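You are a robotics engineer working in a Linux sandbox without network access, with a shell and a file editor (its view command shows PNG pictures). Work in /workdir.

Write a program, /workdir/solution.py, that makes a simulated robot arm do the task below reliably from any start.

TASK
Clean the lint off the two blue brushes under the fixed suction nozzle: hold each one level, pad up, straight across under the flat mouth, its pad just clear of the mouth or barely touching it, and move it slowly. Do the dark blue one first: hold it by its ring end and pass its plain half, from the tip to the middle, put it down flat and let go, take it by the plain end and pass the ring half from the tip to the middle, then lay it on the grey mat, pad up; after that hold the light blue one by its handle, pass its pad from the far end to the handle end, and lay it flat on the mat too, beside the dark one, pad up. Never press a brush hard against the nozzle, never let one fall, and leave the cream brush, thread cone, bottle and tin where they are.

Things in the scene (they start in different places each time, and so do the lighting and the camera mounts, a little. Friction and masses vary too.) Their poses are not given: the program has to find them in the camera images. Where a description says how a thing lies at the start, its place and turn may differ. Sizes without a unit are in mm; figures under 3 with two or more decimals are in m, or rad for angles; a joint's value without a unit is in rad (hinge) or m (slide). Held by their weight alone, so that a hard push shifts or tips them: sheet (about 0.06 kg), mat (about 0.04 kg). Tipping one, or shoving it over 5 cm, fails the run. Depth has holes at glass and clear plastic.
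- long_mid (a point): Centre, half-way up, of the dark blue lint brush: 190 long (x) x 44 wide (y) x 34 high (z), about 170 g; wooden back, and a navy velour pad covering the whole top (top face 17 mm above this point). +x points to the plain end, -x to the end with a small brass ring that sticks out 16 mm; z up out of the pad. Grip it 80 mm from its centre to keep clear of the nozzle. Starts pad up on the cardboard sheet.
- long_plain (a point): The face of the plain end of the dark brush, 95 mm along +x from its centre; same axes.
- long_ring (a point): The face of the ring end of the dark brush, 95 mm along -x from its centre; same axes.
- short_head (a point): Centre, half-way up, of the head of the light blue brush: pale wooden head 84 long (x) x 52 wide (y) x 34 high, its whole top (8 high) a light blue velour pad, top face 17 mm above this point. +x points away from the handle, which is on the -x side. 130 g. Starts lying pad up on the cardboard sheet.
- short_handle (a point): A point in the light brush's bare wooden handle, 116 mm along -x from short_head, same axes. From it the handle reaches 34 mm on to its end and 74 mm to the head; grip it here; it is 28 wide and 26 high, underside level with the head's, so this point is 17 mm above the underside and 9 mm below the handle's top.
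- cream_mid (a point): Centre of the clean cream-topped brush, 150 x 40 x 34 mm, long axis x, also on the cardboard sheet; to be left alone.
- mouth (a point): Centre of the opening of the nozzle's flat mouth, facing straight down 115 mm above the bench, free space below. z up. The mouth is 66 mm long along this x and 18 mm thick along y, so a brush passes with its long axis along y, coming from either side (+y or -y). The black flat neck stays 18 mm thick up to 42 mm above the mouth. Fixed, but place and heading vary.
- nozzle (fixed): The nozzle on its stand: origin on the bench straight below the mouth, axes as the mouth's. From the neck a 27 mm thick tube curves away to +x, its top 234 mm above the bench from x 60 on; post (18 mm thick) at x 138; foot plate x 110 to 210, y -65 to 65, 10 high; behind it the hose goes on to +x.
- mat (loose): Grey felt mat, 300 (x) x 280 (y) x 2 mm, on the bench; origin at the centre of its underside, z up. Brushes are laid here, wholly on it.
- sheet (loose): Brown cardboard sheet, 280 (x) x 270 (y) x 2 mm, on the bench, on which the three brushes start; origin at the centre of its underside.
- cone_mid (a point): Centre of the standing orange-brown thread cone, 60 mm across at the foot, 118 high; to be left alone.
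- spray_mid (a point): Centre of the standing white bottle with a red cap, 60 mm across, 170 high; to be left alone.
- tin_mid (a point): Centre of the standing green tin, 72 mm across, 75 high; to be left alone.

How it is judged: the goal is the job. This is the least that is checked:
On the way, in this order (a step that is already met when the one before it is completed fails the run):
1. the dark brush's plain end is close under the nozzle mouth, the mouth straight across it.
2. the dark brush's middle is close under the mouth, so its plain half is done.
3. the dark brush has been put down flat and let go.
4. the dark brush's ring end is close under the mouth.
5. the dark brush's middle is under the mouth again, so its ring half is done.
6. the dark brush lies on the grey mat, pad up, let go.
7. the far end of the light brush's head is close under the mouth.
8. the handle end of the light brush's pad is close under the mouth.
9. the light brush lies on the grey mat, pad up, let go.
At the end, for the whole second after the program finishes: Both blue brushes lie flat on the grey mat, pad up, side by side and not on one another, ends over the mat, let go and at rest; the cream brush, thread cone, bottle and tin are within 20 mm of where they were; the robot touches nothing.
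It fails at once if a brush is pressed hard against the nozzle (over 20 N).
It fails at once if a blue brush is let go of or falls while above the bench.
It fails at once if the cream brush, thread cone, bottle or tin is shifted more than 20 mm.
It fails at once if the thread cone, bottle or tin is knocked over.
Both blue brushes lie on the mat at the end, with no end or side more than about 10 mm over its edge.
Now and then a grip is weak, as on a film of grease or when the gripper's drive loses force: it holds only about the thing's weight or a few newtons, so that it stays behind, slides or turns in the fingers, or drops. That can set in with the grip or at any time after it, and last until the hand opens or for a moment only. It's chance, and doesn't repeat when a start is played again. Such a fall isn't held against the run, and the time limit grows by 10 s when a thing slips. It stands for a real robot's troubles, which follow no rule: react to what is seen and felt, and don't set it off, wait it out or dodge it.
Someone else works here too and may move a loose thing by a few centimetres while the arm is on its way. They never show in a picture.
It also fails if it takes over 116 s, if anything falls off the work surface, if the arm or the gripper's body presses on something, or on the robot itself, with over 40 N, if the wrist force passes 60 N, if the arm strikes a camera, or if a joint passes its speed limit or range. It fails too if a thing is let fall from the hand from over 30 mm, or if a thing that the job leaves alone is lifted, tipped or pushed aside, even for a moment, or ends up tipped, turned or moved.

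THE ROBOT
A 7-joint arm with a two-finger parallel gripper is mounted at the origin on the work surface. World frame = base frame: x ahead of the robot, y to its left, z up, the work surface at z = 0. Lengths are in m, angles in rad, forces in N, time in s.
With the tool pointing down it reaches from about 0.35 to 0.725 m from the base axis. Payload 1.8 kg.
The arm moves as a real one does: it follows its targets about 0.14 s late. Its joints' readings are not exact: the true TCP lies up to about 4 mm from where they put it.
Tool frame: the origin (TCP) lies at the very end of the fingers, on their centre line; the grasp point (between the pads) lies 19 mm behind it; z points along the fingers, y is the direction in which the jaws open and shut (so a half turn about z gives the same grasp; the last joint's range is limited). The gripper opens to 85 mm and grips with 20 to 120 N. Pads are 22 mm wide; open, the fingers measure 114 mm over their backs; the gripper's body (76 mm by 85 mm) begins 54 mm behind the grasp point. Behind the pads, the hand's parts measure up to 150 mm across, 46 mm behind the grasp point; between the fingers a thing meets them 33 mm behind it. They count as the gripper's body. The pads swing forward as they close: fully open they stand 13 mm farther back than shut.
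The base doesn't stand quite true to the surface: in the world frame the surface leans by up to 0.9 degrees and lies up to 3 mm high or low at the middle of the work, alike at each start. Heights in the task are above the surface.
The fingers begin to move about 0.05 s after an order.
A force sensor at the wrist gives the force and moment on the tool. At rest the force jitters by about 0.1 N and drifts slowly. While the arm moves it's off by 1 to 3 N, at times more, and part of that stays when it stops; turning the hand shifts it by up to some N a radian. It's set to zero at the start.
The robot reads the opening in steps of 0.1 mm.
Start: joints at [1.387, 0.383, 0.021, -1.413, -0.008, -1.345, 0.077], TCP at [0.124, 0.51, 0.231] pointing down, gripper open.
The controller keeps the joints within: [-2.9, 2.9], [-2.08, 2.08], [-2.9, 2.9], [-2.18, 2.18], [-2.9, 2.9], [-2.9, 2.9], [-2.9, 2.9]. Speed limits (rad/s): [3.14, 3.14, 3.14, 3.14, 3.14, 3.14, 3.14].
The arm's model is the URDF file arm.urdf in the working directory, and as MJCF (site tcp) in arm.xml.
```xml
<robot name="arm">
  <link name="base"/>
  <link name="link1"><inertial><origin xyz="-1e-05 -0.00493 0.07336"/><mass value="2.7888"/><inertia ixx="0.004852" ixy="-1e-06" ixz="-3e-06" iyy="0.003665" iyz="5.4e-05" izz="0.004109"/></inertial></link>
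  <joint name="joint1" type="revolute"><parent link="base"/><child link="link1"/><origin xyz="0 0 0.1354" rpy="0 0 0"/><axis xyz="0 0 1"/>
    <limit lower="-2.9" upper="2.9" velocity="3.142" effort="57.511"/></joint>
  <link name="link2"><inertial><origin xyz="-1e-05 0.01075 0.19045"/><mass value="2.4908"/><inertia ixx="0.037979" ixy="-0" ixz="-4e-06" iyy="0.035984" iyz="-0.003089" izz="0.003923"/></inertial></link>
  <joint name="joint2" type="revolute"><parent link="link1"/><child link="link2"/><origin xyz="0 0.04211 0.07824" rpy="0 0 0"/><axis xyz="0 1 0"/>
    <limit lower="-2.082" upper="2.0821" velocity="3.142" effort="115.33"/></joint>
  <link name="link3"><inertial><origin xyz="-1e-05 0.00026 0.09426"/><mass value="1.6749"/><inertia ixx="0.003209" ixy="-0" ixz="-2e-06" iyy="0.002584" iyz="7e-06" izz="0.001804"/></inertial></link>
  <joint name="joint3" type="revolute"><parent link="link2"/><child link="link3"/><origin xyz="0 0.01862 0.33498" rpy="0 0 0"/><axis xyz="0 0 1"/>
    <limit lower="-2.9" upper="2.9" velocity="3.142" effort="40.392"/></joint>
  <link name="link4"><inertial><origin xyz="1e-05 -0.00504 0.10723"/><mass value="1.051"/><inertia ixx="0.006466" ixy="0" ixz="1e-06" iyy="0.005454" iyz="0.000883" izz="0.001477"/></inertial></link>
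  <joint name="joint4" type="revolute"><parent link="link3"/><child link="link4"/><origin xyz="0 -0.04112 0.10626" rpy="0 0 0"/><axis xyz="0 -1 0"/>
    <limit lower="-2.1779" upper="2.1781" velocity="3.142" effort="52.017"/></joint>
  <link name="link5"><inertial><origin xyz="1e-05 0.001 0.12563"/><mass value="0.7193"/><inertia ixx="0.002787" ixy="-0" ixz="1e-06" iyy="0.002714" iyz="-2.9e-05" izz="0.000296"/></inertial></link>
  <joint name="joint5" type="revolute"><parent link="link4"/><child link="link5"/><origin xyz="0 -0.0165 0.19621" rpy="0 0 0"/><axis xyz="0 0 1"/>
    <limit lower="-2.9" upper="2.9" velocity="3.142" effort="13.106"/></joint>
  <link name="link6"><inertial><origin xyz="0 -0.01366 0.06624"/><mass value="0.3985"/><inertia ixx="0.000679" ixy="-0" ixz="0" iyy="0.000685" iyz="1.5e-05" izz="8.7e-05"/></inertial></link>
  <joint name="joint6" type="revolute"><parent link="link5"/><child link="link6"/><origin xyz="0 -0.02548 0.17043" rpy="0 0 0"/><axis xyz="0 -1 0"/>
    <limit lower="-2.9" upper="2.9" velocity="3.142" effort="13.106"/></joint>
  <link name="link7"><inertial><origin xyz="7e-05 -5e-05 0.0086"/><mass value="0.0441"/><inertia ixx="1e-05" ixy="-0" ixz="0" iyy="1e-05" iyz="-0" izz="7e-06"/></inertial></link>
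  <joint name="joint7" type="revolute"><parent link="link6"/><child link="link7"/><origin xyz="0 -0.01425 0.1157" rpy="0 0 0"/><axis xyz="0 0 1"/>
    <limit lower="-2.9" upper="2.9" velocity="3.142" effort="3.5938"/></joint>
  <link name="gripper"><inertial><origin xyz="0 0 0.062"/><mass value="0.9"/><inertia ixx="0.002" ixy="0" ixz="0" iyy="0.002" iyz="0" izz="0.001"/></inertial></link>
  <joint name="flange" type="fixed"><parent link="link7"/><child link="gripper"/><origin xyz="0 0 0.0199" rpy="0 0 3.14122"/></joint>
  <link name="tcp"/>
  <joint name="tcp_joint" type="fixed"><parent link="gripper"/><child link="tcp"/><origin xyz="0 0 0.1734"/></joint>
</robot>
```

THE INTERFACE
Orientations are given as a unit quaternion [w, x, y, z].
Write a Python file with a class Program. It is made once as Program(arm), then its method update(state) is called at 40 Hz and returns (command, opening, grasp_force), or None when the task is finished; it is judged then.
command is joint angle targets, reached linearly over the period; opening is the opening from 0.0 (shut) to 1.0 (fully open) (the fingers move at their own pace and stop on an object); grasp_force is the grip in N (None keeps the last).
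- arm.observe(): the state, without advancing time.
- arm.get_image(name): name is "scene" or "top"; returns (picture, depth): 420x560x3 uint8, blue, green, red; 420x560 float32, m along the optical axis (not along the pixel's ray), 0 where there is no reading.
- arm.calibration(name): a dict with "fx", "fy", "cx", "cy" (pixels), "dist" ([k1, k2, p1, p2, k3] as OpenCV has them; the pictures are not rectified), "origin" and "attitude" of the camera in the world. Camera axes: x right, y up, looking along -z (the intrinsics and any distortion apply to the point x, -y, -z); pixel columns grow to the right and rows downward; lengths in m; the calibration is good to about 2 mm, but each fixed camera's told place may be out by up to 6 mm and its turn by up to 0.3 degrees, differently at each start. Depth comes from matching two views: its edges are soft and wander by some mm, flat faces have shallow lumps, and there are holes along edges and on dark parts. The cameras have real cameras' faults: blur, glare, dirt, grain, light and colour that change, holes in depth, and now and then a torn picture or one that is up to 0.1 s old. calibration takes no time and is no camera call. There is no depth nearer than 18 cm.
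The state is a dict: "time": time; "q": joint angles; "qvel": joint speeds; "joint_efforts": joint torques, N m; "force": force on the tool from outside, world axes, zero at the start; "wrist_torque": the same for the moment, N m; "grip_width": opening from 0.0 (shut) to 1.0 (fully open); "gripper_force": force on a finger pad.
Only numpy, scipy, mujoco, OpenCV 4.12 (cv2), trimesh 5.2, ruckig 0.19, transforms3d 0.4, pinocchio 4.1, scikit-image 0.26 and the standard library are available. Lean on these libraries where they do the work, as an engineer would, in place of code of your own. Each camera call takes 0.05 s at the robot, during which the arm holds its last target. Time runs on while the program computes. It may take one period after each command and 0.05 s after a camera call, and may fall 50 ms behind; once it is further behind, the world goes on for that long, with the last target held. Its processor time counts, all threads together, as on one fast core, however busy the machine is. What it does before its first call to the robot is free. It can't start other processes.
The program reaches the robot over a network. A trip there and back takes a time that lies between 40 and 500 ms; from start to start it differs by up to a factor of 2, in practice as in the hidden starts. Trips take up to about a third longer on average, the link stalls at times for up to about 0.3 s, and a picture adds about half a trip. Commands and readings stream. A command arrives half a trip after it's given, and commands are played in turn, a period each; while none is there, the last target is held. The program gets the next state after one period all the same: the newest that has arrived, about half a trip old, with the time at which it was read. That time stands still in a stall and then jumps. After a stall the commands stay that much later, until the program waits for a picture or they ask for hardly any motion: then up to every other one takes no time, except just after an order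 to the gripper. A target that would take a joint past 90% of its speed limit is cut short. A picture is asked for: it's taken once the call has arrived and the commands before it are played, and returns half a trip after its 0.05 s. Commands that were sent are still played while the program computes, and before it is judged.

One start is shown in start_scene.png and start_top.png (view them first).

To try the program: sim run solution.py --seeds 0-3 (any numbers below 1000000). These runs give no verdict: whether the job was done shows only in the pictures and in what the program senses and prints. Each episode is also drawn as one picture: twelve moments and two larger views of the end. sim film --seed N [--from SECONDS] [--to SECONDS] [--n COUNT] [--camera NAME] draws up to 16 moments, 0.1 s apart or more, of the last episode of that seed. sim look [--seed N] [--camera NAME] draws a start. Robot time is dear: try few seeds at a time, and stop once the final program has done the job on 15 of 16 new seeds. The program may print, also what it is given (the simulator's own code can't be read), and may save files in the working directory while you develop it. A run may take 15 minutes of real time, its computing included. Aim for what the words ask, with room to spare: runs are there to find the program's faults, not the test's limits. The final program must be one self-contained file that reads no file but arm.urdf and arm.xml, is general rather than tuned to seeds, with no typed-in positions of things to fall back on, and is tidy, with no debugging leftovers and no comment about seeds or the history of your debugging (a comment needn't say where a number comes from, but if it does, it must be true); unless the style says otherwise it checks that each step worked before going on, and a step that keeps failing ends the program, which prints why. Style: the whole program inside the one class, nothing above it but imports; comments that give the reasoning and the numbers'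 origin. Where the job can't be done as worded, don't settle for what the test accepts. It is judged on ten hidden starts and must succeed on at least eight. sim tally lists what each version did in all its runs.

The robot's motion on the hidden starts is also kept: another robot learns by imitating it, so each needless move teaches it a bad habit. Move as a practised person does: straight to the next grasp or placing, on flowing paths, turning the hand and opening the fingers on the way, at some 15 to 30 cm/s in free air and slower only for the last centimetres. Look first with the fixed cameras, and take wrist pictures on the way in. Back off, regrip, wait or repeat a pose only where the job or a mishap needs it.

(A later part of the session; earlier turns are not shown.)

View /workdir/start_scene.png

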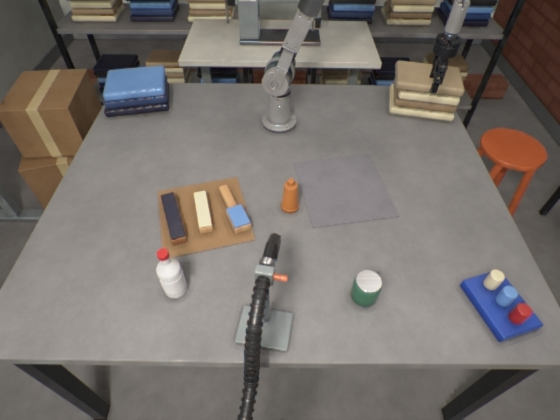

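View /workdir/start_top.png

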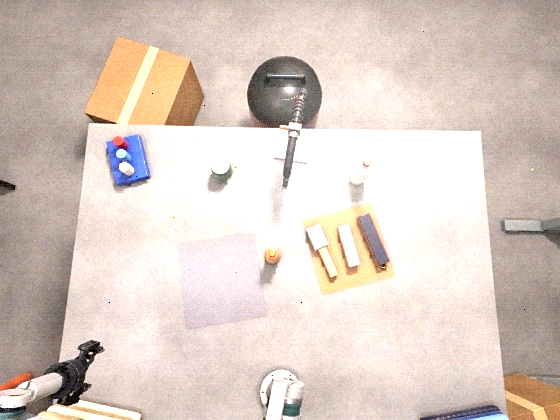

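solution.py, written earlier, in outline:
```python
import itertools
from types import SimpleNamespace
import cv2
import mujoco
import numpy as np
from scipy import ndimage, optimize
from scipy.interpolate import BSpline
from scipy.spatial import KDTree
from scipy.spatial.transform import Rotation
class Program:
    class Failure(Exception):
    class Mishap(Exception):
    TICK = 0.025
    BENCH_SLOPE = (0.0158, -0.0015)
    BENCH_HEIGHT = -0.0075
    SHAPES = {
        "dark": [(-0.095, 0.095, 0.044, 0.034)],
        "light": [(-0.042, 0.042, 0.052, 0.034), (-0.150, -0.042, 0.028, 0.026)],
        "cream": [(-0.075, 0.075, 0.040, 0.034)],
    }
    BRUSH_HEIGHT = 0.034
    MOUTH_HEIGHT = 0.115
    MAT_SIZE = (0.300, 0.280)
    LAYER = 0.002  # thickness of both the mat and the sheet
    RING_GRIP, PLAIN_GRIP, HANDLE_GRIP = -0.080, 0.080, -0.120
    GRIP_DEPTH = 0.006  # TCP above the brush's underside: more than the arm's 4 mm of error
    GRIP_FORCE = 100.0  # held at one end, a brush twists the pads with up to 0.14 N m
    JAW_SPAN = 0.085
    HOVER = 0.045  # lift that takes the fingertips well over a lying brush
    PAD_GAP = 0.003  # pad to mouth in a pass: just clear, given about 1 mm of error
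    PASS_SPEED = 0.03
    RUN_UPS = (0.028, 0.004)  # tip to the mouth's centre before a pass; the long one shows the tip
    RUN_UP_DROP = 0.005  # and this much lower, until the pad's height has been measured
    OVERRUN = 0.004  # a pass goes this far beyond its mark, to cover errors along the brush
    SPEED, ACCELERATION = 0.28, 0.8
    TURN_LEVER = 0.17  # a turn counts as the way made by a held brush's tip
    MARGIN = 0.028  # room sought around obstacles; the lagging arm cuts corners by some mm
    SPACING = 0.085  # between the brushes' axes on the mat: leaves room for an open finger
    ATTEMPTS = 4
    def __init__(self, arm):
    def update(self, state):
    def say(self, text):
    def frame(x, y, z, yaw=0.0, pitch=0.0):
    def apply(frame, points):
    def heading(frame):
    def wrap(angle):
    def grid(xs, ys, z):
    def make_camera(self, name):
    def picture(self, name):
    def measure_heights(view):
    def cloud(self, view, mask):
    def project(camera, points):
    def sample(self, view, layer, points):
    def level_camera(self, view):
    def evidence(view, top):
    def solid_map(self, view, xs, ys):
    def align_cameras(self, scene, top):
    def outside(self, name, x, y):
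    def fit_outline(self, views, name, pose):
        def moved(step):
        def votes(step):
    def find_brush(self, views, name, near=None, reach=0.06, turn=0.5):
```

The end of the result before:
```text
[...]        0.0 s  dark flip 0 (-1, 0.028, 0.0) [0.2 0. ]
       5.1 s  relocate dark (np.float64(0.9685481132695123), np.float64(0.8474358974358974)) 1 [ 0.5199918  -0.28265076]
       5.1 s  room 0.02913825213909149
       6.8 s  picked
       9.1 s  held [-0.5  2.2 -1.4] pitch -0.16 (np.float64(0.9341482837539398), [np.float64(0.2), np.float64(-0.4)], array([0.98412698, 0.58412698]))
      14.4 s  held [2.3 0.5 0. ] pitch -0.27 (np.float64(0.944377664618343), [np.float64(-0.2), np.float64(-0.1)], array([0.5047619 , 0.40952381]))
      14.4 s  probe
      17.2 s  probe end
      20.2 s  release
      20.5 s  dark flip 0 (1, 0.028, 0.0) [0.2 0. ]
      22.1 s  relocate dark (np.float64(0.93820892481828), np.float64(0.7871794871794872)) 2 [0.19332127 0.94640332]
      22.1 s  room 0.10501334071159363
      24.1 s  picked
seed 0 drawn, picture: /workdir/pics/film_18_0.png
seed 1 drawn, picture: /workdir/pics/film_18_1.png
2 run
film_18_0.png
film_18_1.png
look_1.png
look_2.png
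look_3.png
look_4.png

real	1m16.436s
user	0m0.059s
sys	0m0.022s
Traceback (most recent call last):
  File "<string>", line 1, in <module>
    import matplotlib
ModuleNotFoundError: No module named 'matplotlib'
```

```bash
cd /workdir/dev; cat > plot.py <<'E'
import pickle,sys,numpy as np,cv2,os
os.chdir('/workdir');sys.path.insert(0,'.')
from solution import Program
class Arm:
    def __init__(s,d):s.d=d
    def calibration(s,n):return s.d['cal'][n]
def load(sd):
    d=pickle.load(open(f'logs/s{sd}.pkl','rb'));p=Program(Arm(d))
    for n in d['cams']:p.cameras[n].pose=d['cams'][n]
    return d,p
def plot(sd,t0=0,t1=200,out='/tmp/p.png'):
    d,p=load(sd);L=d['L'];t=np.array([l[0]['time'] for l in L]);m=(t>=t0)&(t<=t1)
    H=np.array([p.hand_at(l[0]['q']) for l in L]);g=lambda k:np.array([l[0][k] for l in L])
    M=np.einsum('nji,nj->ni',H[:,:3,:3],g('wrist_torque'));C=np.array([l[2] for l in L])
    rows=[('z cmd/meas mm',np.c_[C[:,2],H[:,2,3]]*1e3),('force',g('force')),('moment hand xyz',M),('width mm',np.c_[g('grip_width')*85]),('gripforce',np.c_[g('gripper_force')]),('err xyz mm',np.clip((H[:,:3,3]-C[:,:3])*1e3,-5,5))]
    ims=[];T=t[m]
    for name,Y in rows:
        Y=Y[m];lo,hi=Y.min(),Y.max()+1e-6;im=np.full((210,1800,3),255,'u1');X=60+(T-T[0])/(T[-1]-T[0])*1730
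        for v in np.linspace(lo,hi,5):
            y=int(200-(v-lo)/(hi-lo)*185);cv2.line(im,(60,y),(1800,y),(220,)*3);cv2.putText(im,'%.2f'%v,(0,y),0,.4,0)
        for s in np.arange(np.ceil(T[0]),T[-1],2 if T[-1]-T[0]>15 else .5):
            x=int(np.interp(s,T,X));cv2.line(im,(x,0),(x,210),(230,)*3);cv2.putText(im,'%g'%s,(x,208),0,.35,0)
        for k in range(Y.shape[1]):cv2.polylines(im,[np.int32(np.c_[X,200-(Y[:,k]-lo)/(hi-lo)*185])],0,[(0,0,255),(0,150,0),(255,0,0)][k],1,16)
        cv2.putText(im,name,(70,14),0,.5,0);ims.append(im)
    cv2.imwrite(out,np.vstack(ims))
if __name__=='__main__':plot(int(sys.argv[1]),*map(float,sys.argv[2:4]),**({'out':sys.argv[4]} if len(sys.argv)>4 else {}))
E
python plot.py 0; python plot.py 1 19 30 /tmp/p2.png
```

View /tmp/p.png

View /tmp/p2.png

View /workdir/pics/film_18_0.png

View /workdir/pics/film_18_1.png

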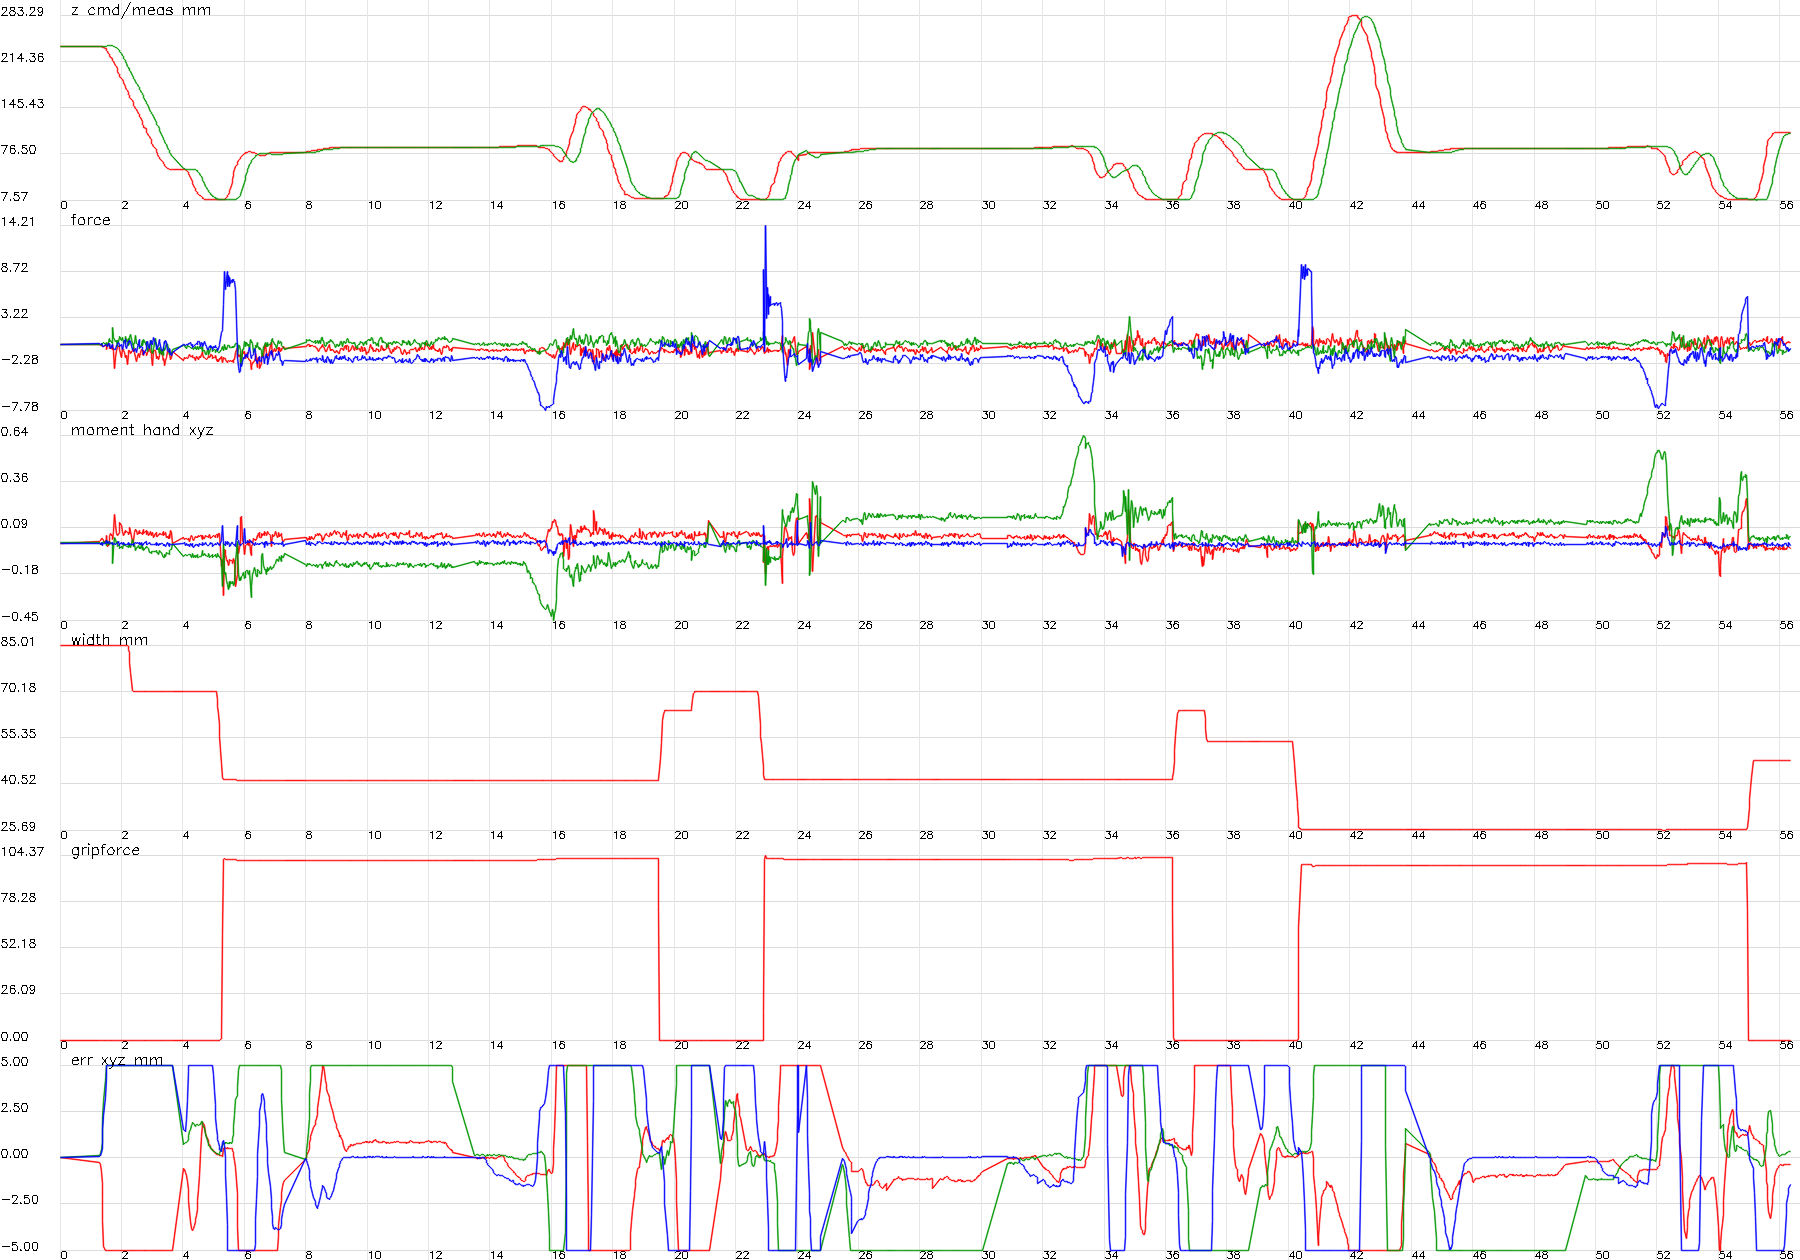

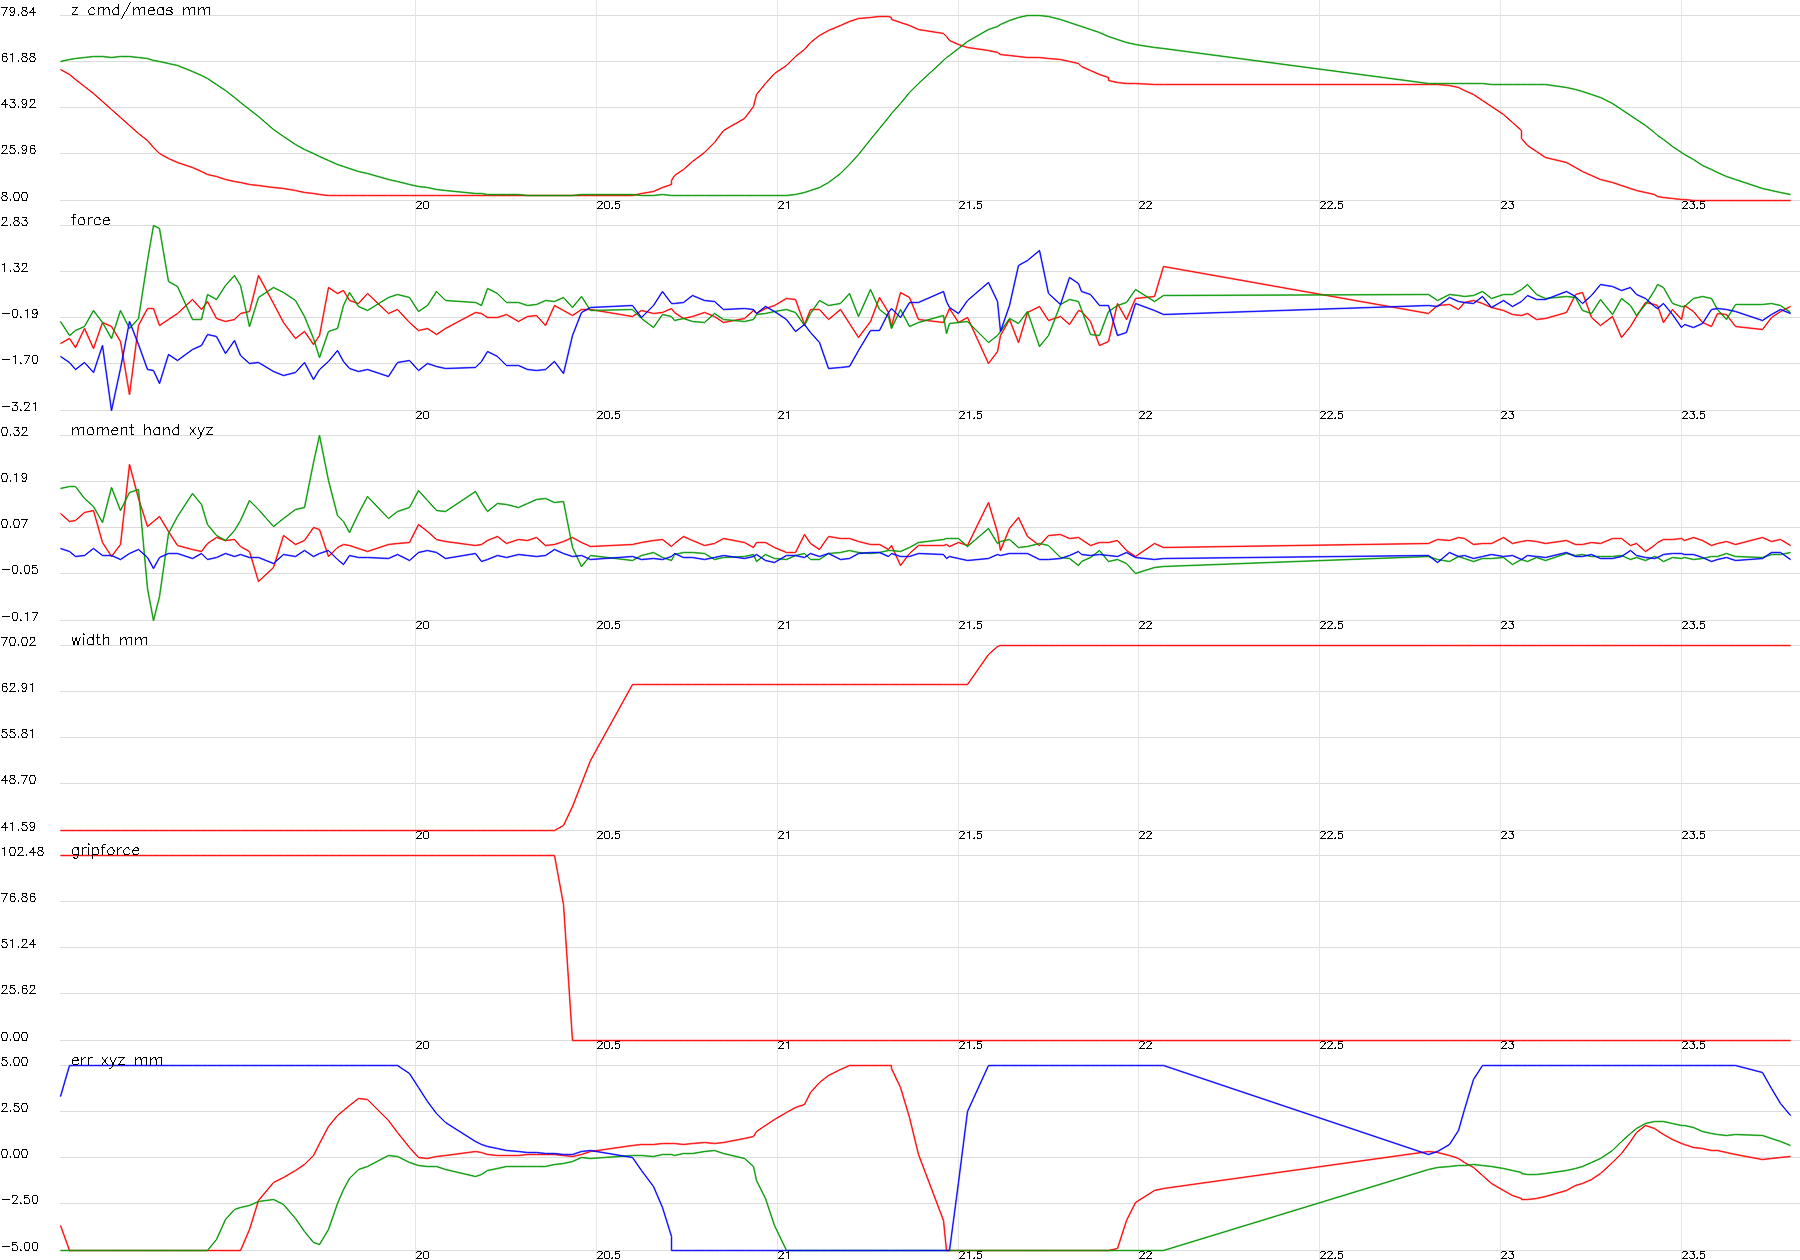

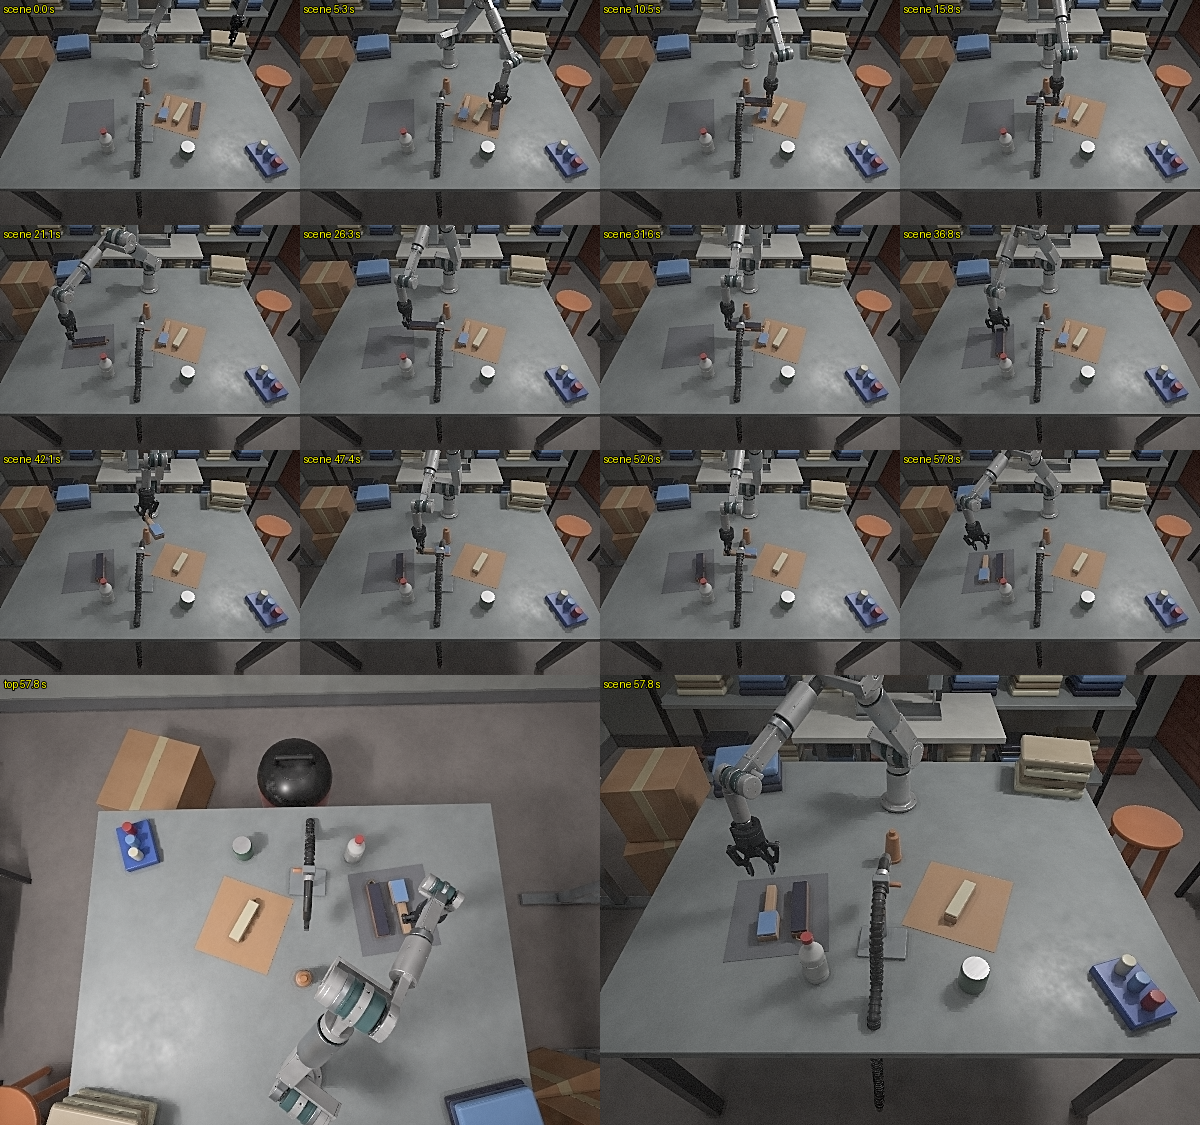

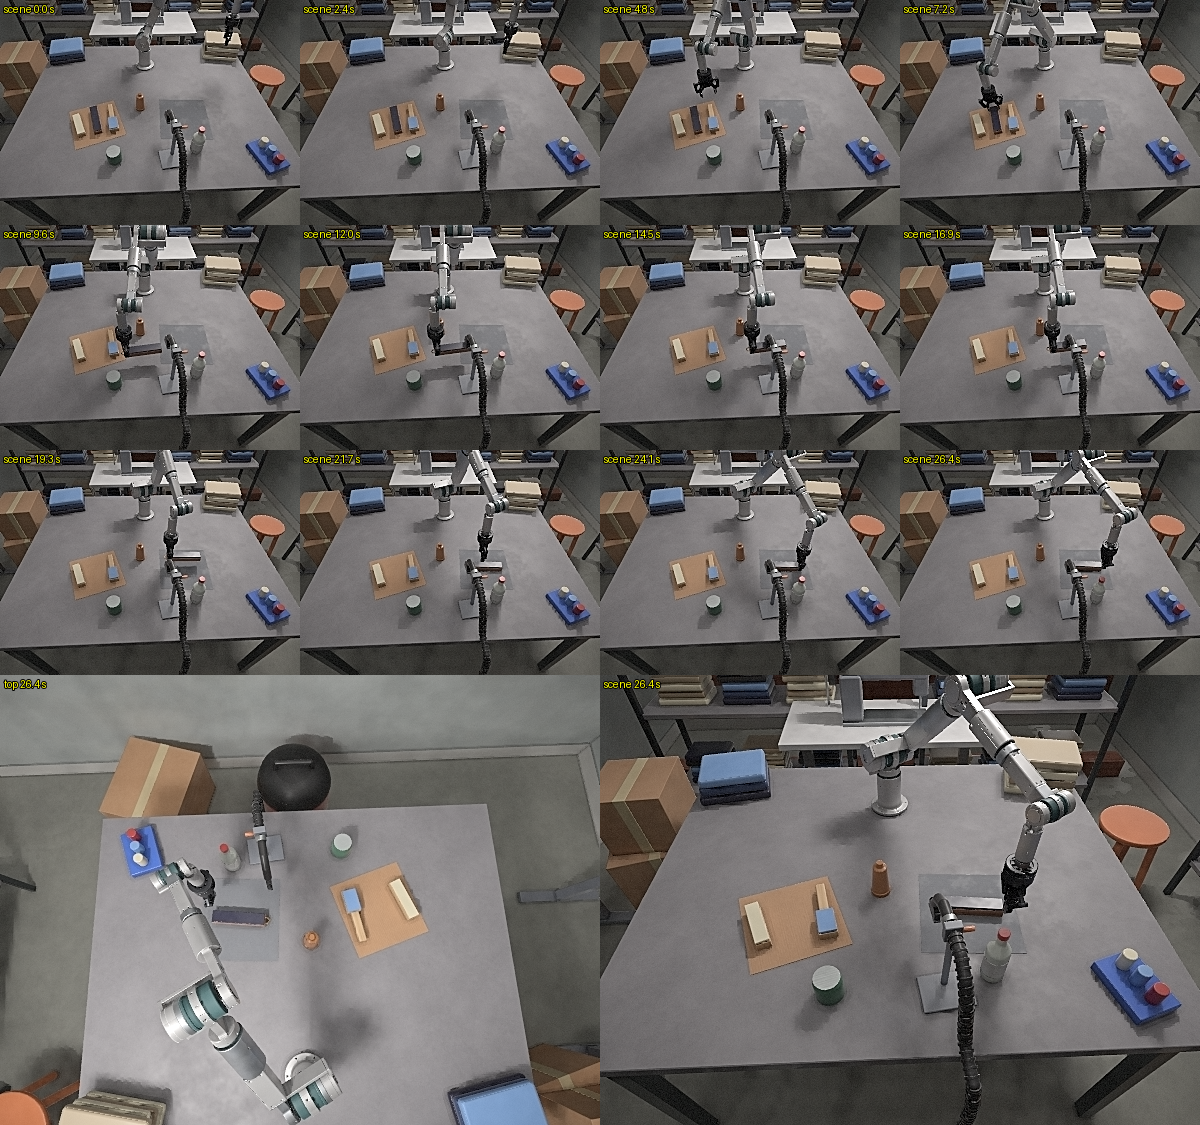

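```bash
cd /workdir/dev; cat > gap.py <<'E'
from plot import *
for sd in sys.argv[1:]:
    d,p=load(sd);L=d['L'];o=[]
    for (i,t),(j,_) in zip(d['S'],d['S'][1:]):
        if t=='probe' and j+12<len(L):
            z=np.array([p.hand_at(l[0]['q'])[2,3] for l in L[i:j+12]]);f=np.array([l[0]['force'][2] for l in L[i:j+12]]);f=f[:12].mean()-f
            m=f>1.0;c=np.polyfit(f[m],z[m],1) if m.sum()>3 else [np.nan]*2;o.append('gap %.1f (%.1f N/mm)'%((c[1]-z[10])*1e3,1e-3/c[0]))
    print(sd,o)
E
python gap.py 0 1; cd ..; sim film --seed 1 --from 23.9 --to 25.4 --n 12
```

```text
0 ['gap 1.9 (6.5 N/mm)', 'gap 2.4 (5.3 N/mm)', 'gap 2.2 (6.1 N/mm)']
1 ['gap 2.2 (6.5 N/mm)']
picture: /workdir/pics/part_0_1.png
```

View /workdir/pics/part_0_1.png

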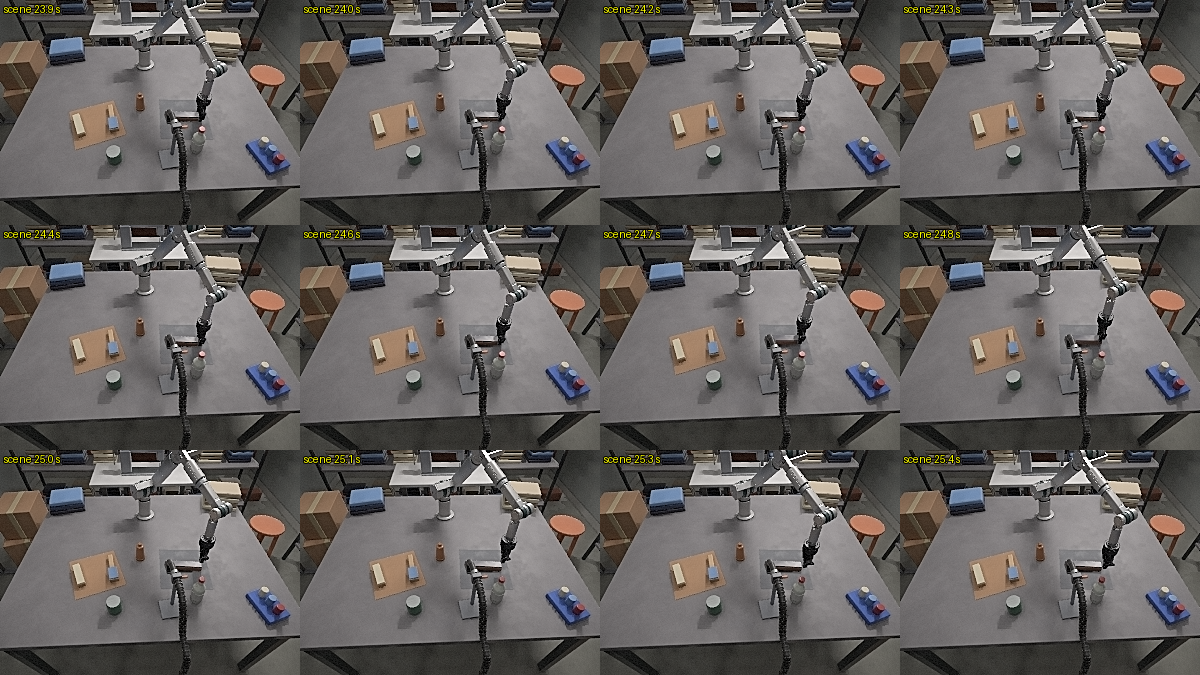

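```bash
cd /workdir/dev; cat > mom.py <<'E'
from plot import *
from scipy.ndimage import uniform_filter1d as uf
ims=[]
for sd in sys.argv[1:]:
    d,p=load(sd);L=d['L'];H=np.array([p.hand_at(l[0]['q']) for l in L]);g=lambda k:np.array([l[0][k] for l in L])
    M=np.einsum('nji,nj->ni',H[:,:3,:3],g('wrist_torque'));F=np.einsum('nji,nj->ni',H[:,:3,:3],g('force'));held=g('gripper_force')>5;t=g('time')
    hp=lambda x:x-uf(x,15)
    for m in(held&(H[:,2,3]>.03),~held):print(np.polyfit(hp(F[:,0])[m],hp(M[:,1])[m],1))
    for k in(0,-.05,-.09):
        im=np.full((300,1800,3),255,'u1');y=uf(M[:,1]-k*F[:,0],8)
        for v in np.arange(-.2,.21,.05):cv2.line(im,(0,int(150-v*700)),(1800,int(150-v*700)),(200,)*3 if abs(v)>.01 else (0,0,0))
        cv2.polylines(im,[np.int32(np.c_[t/t[-1]*1800,150-y*700])],0,(255,0,0),1,16);cv2.polylines(im,[np.int32(np.c_[t/t[-1]*1800,295-held*10])],0,(0,0,255));ims.append(im)
cv2.imwrite('/tmp/p.png',np.vstack(ims))
E
python mom.py 0 1
```

View /tmp/p.png

```text
[-0.06040467  0.00011789]
[-0.03005545 -0.00137527]
[-8.77970358e-02  5.96273739e-05]
[-0.01400717 -0.0002879 ]
```

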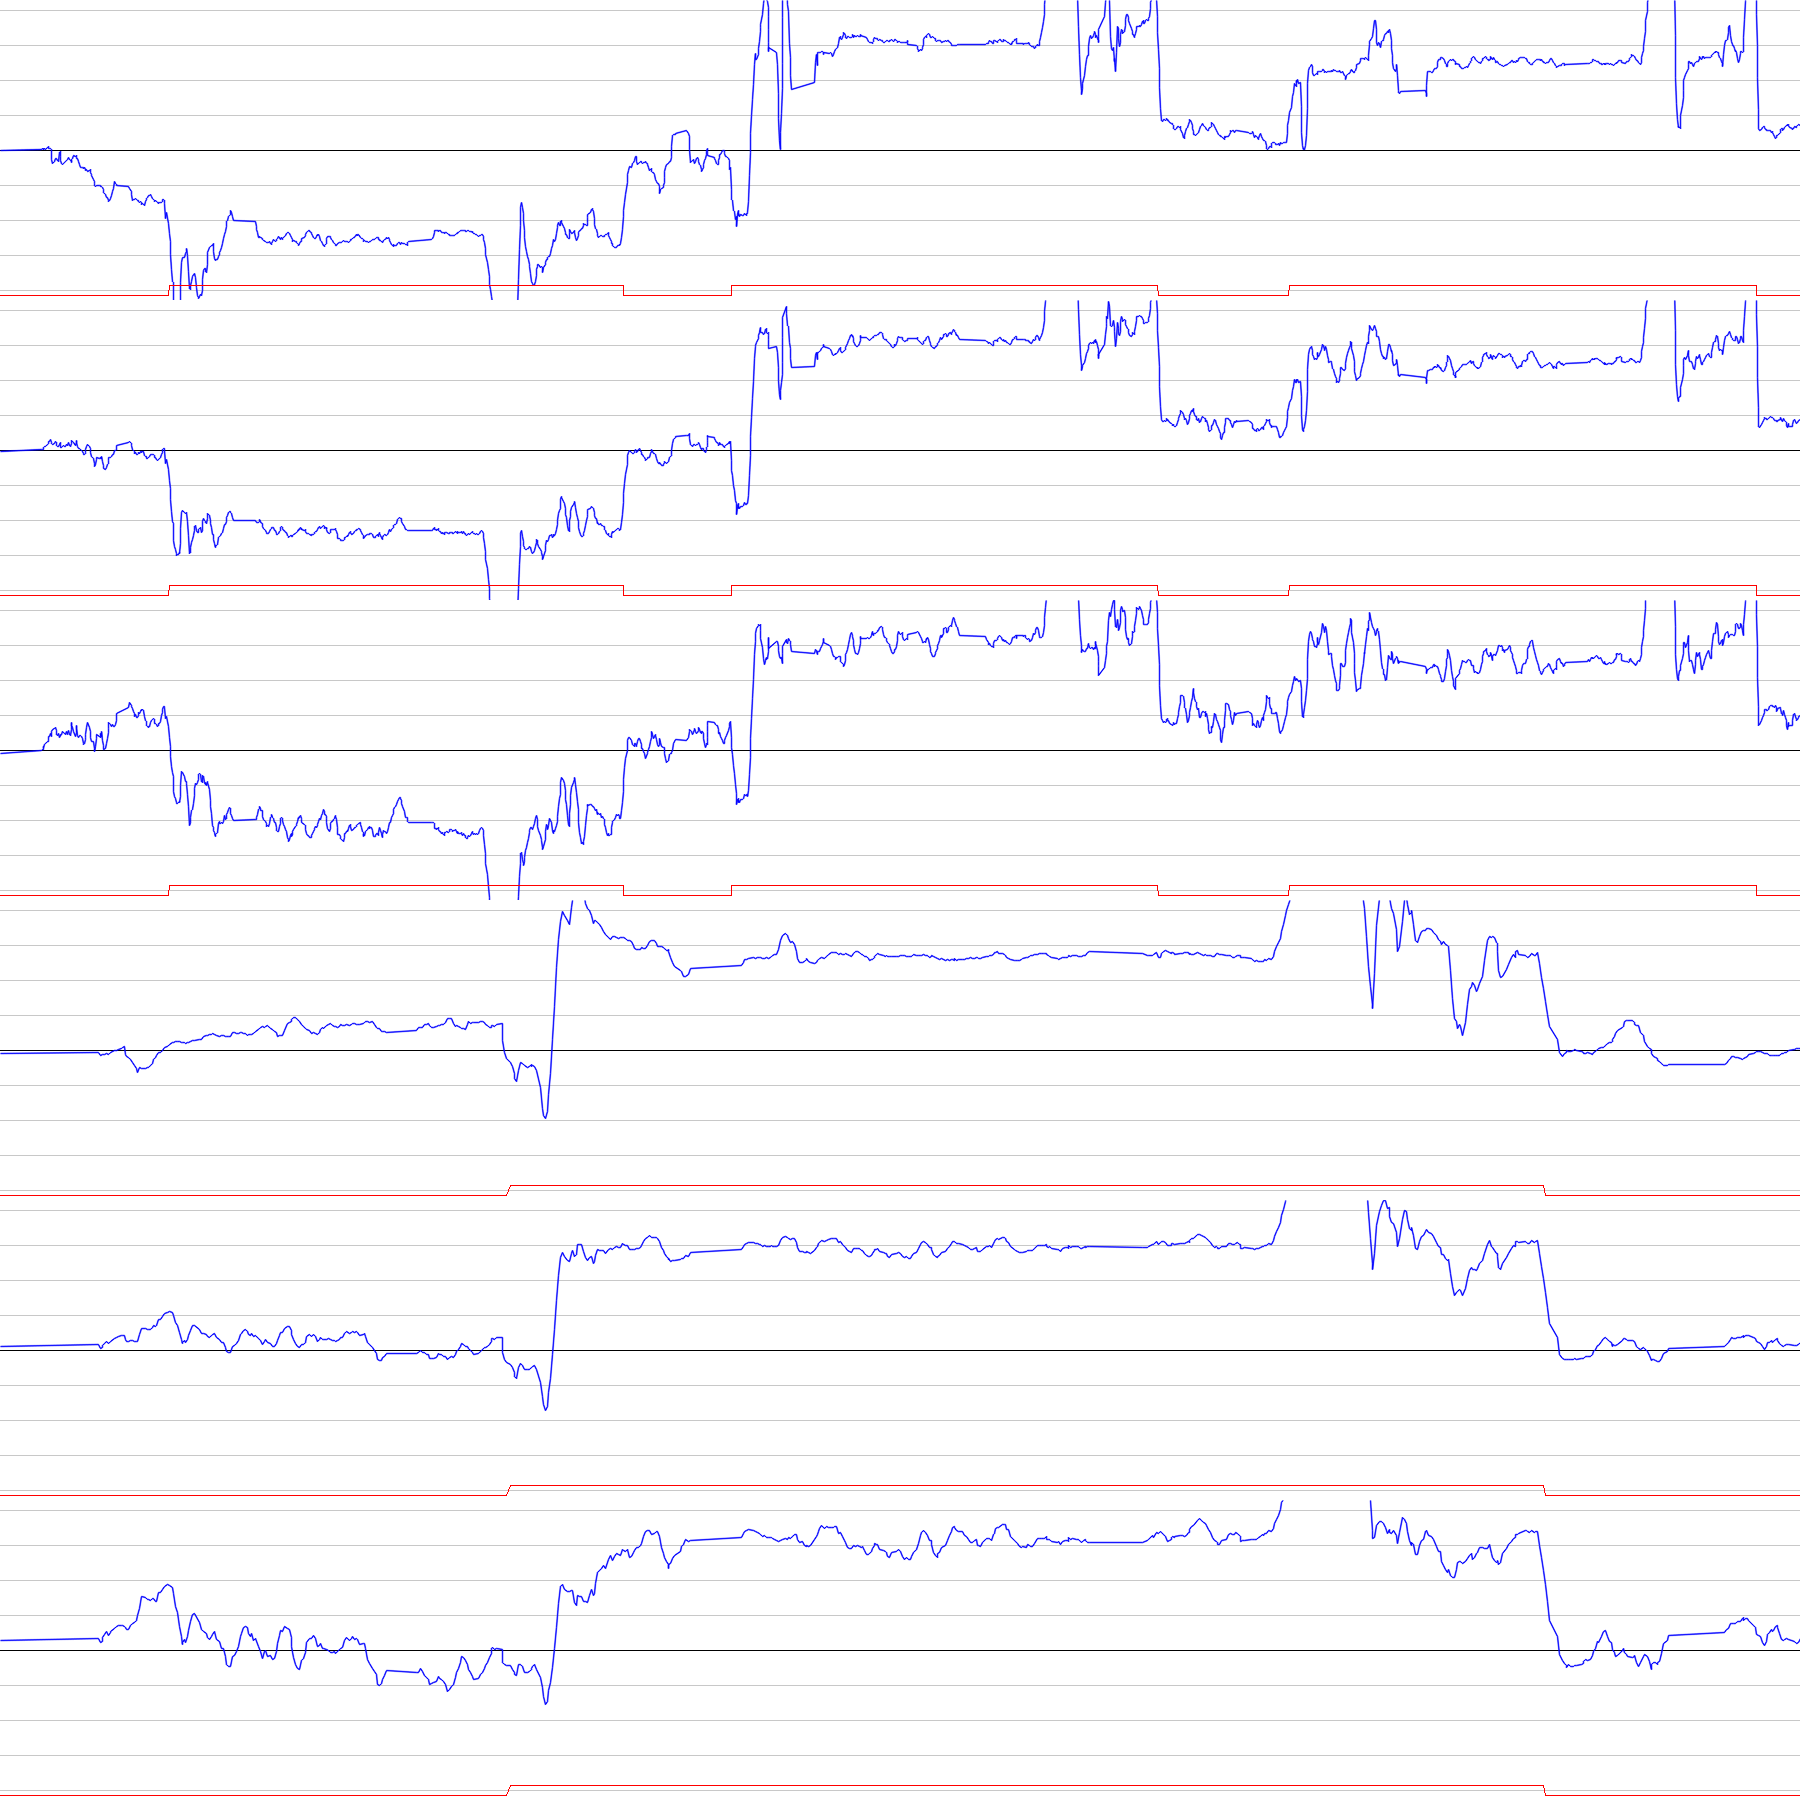

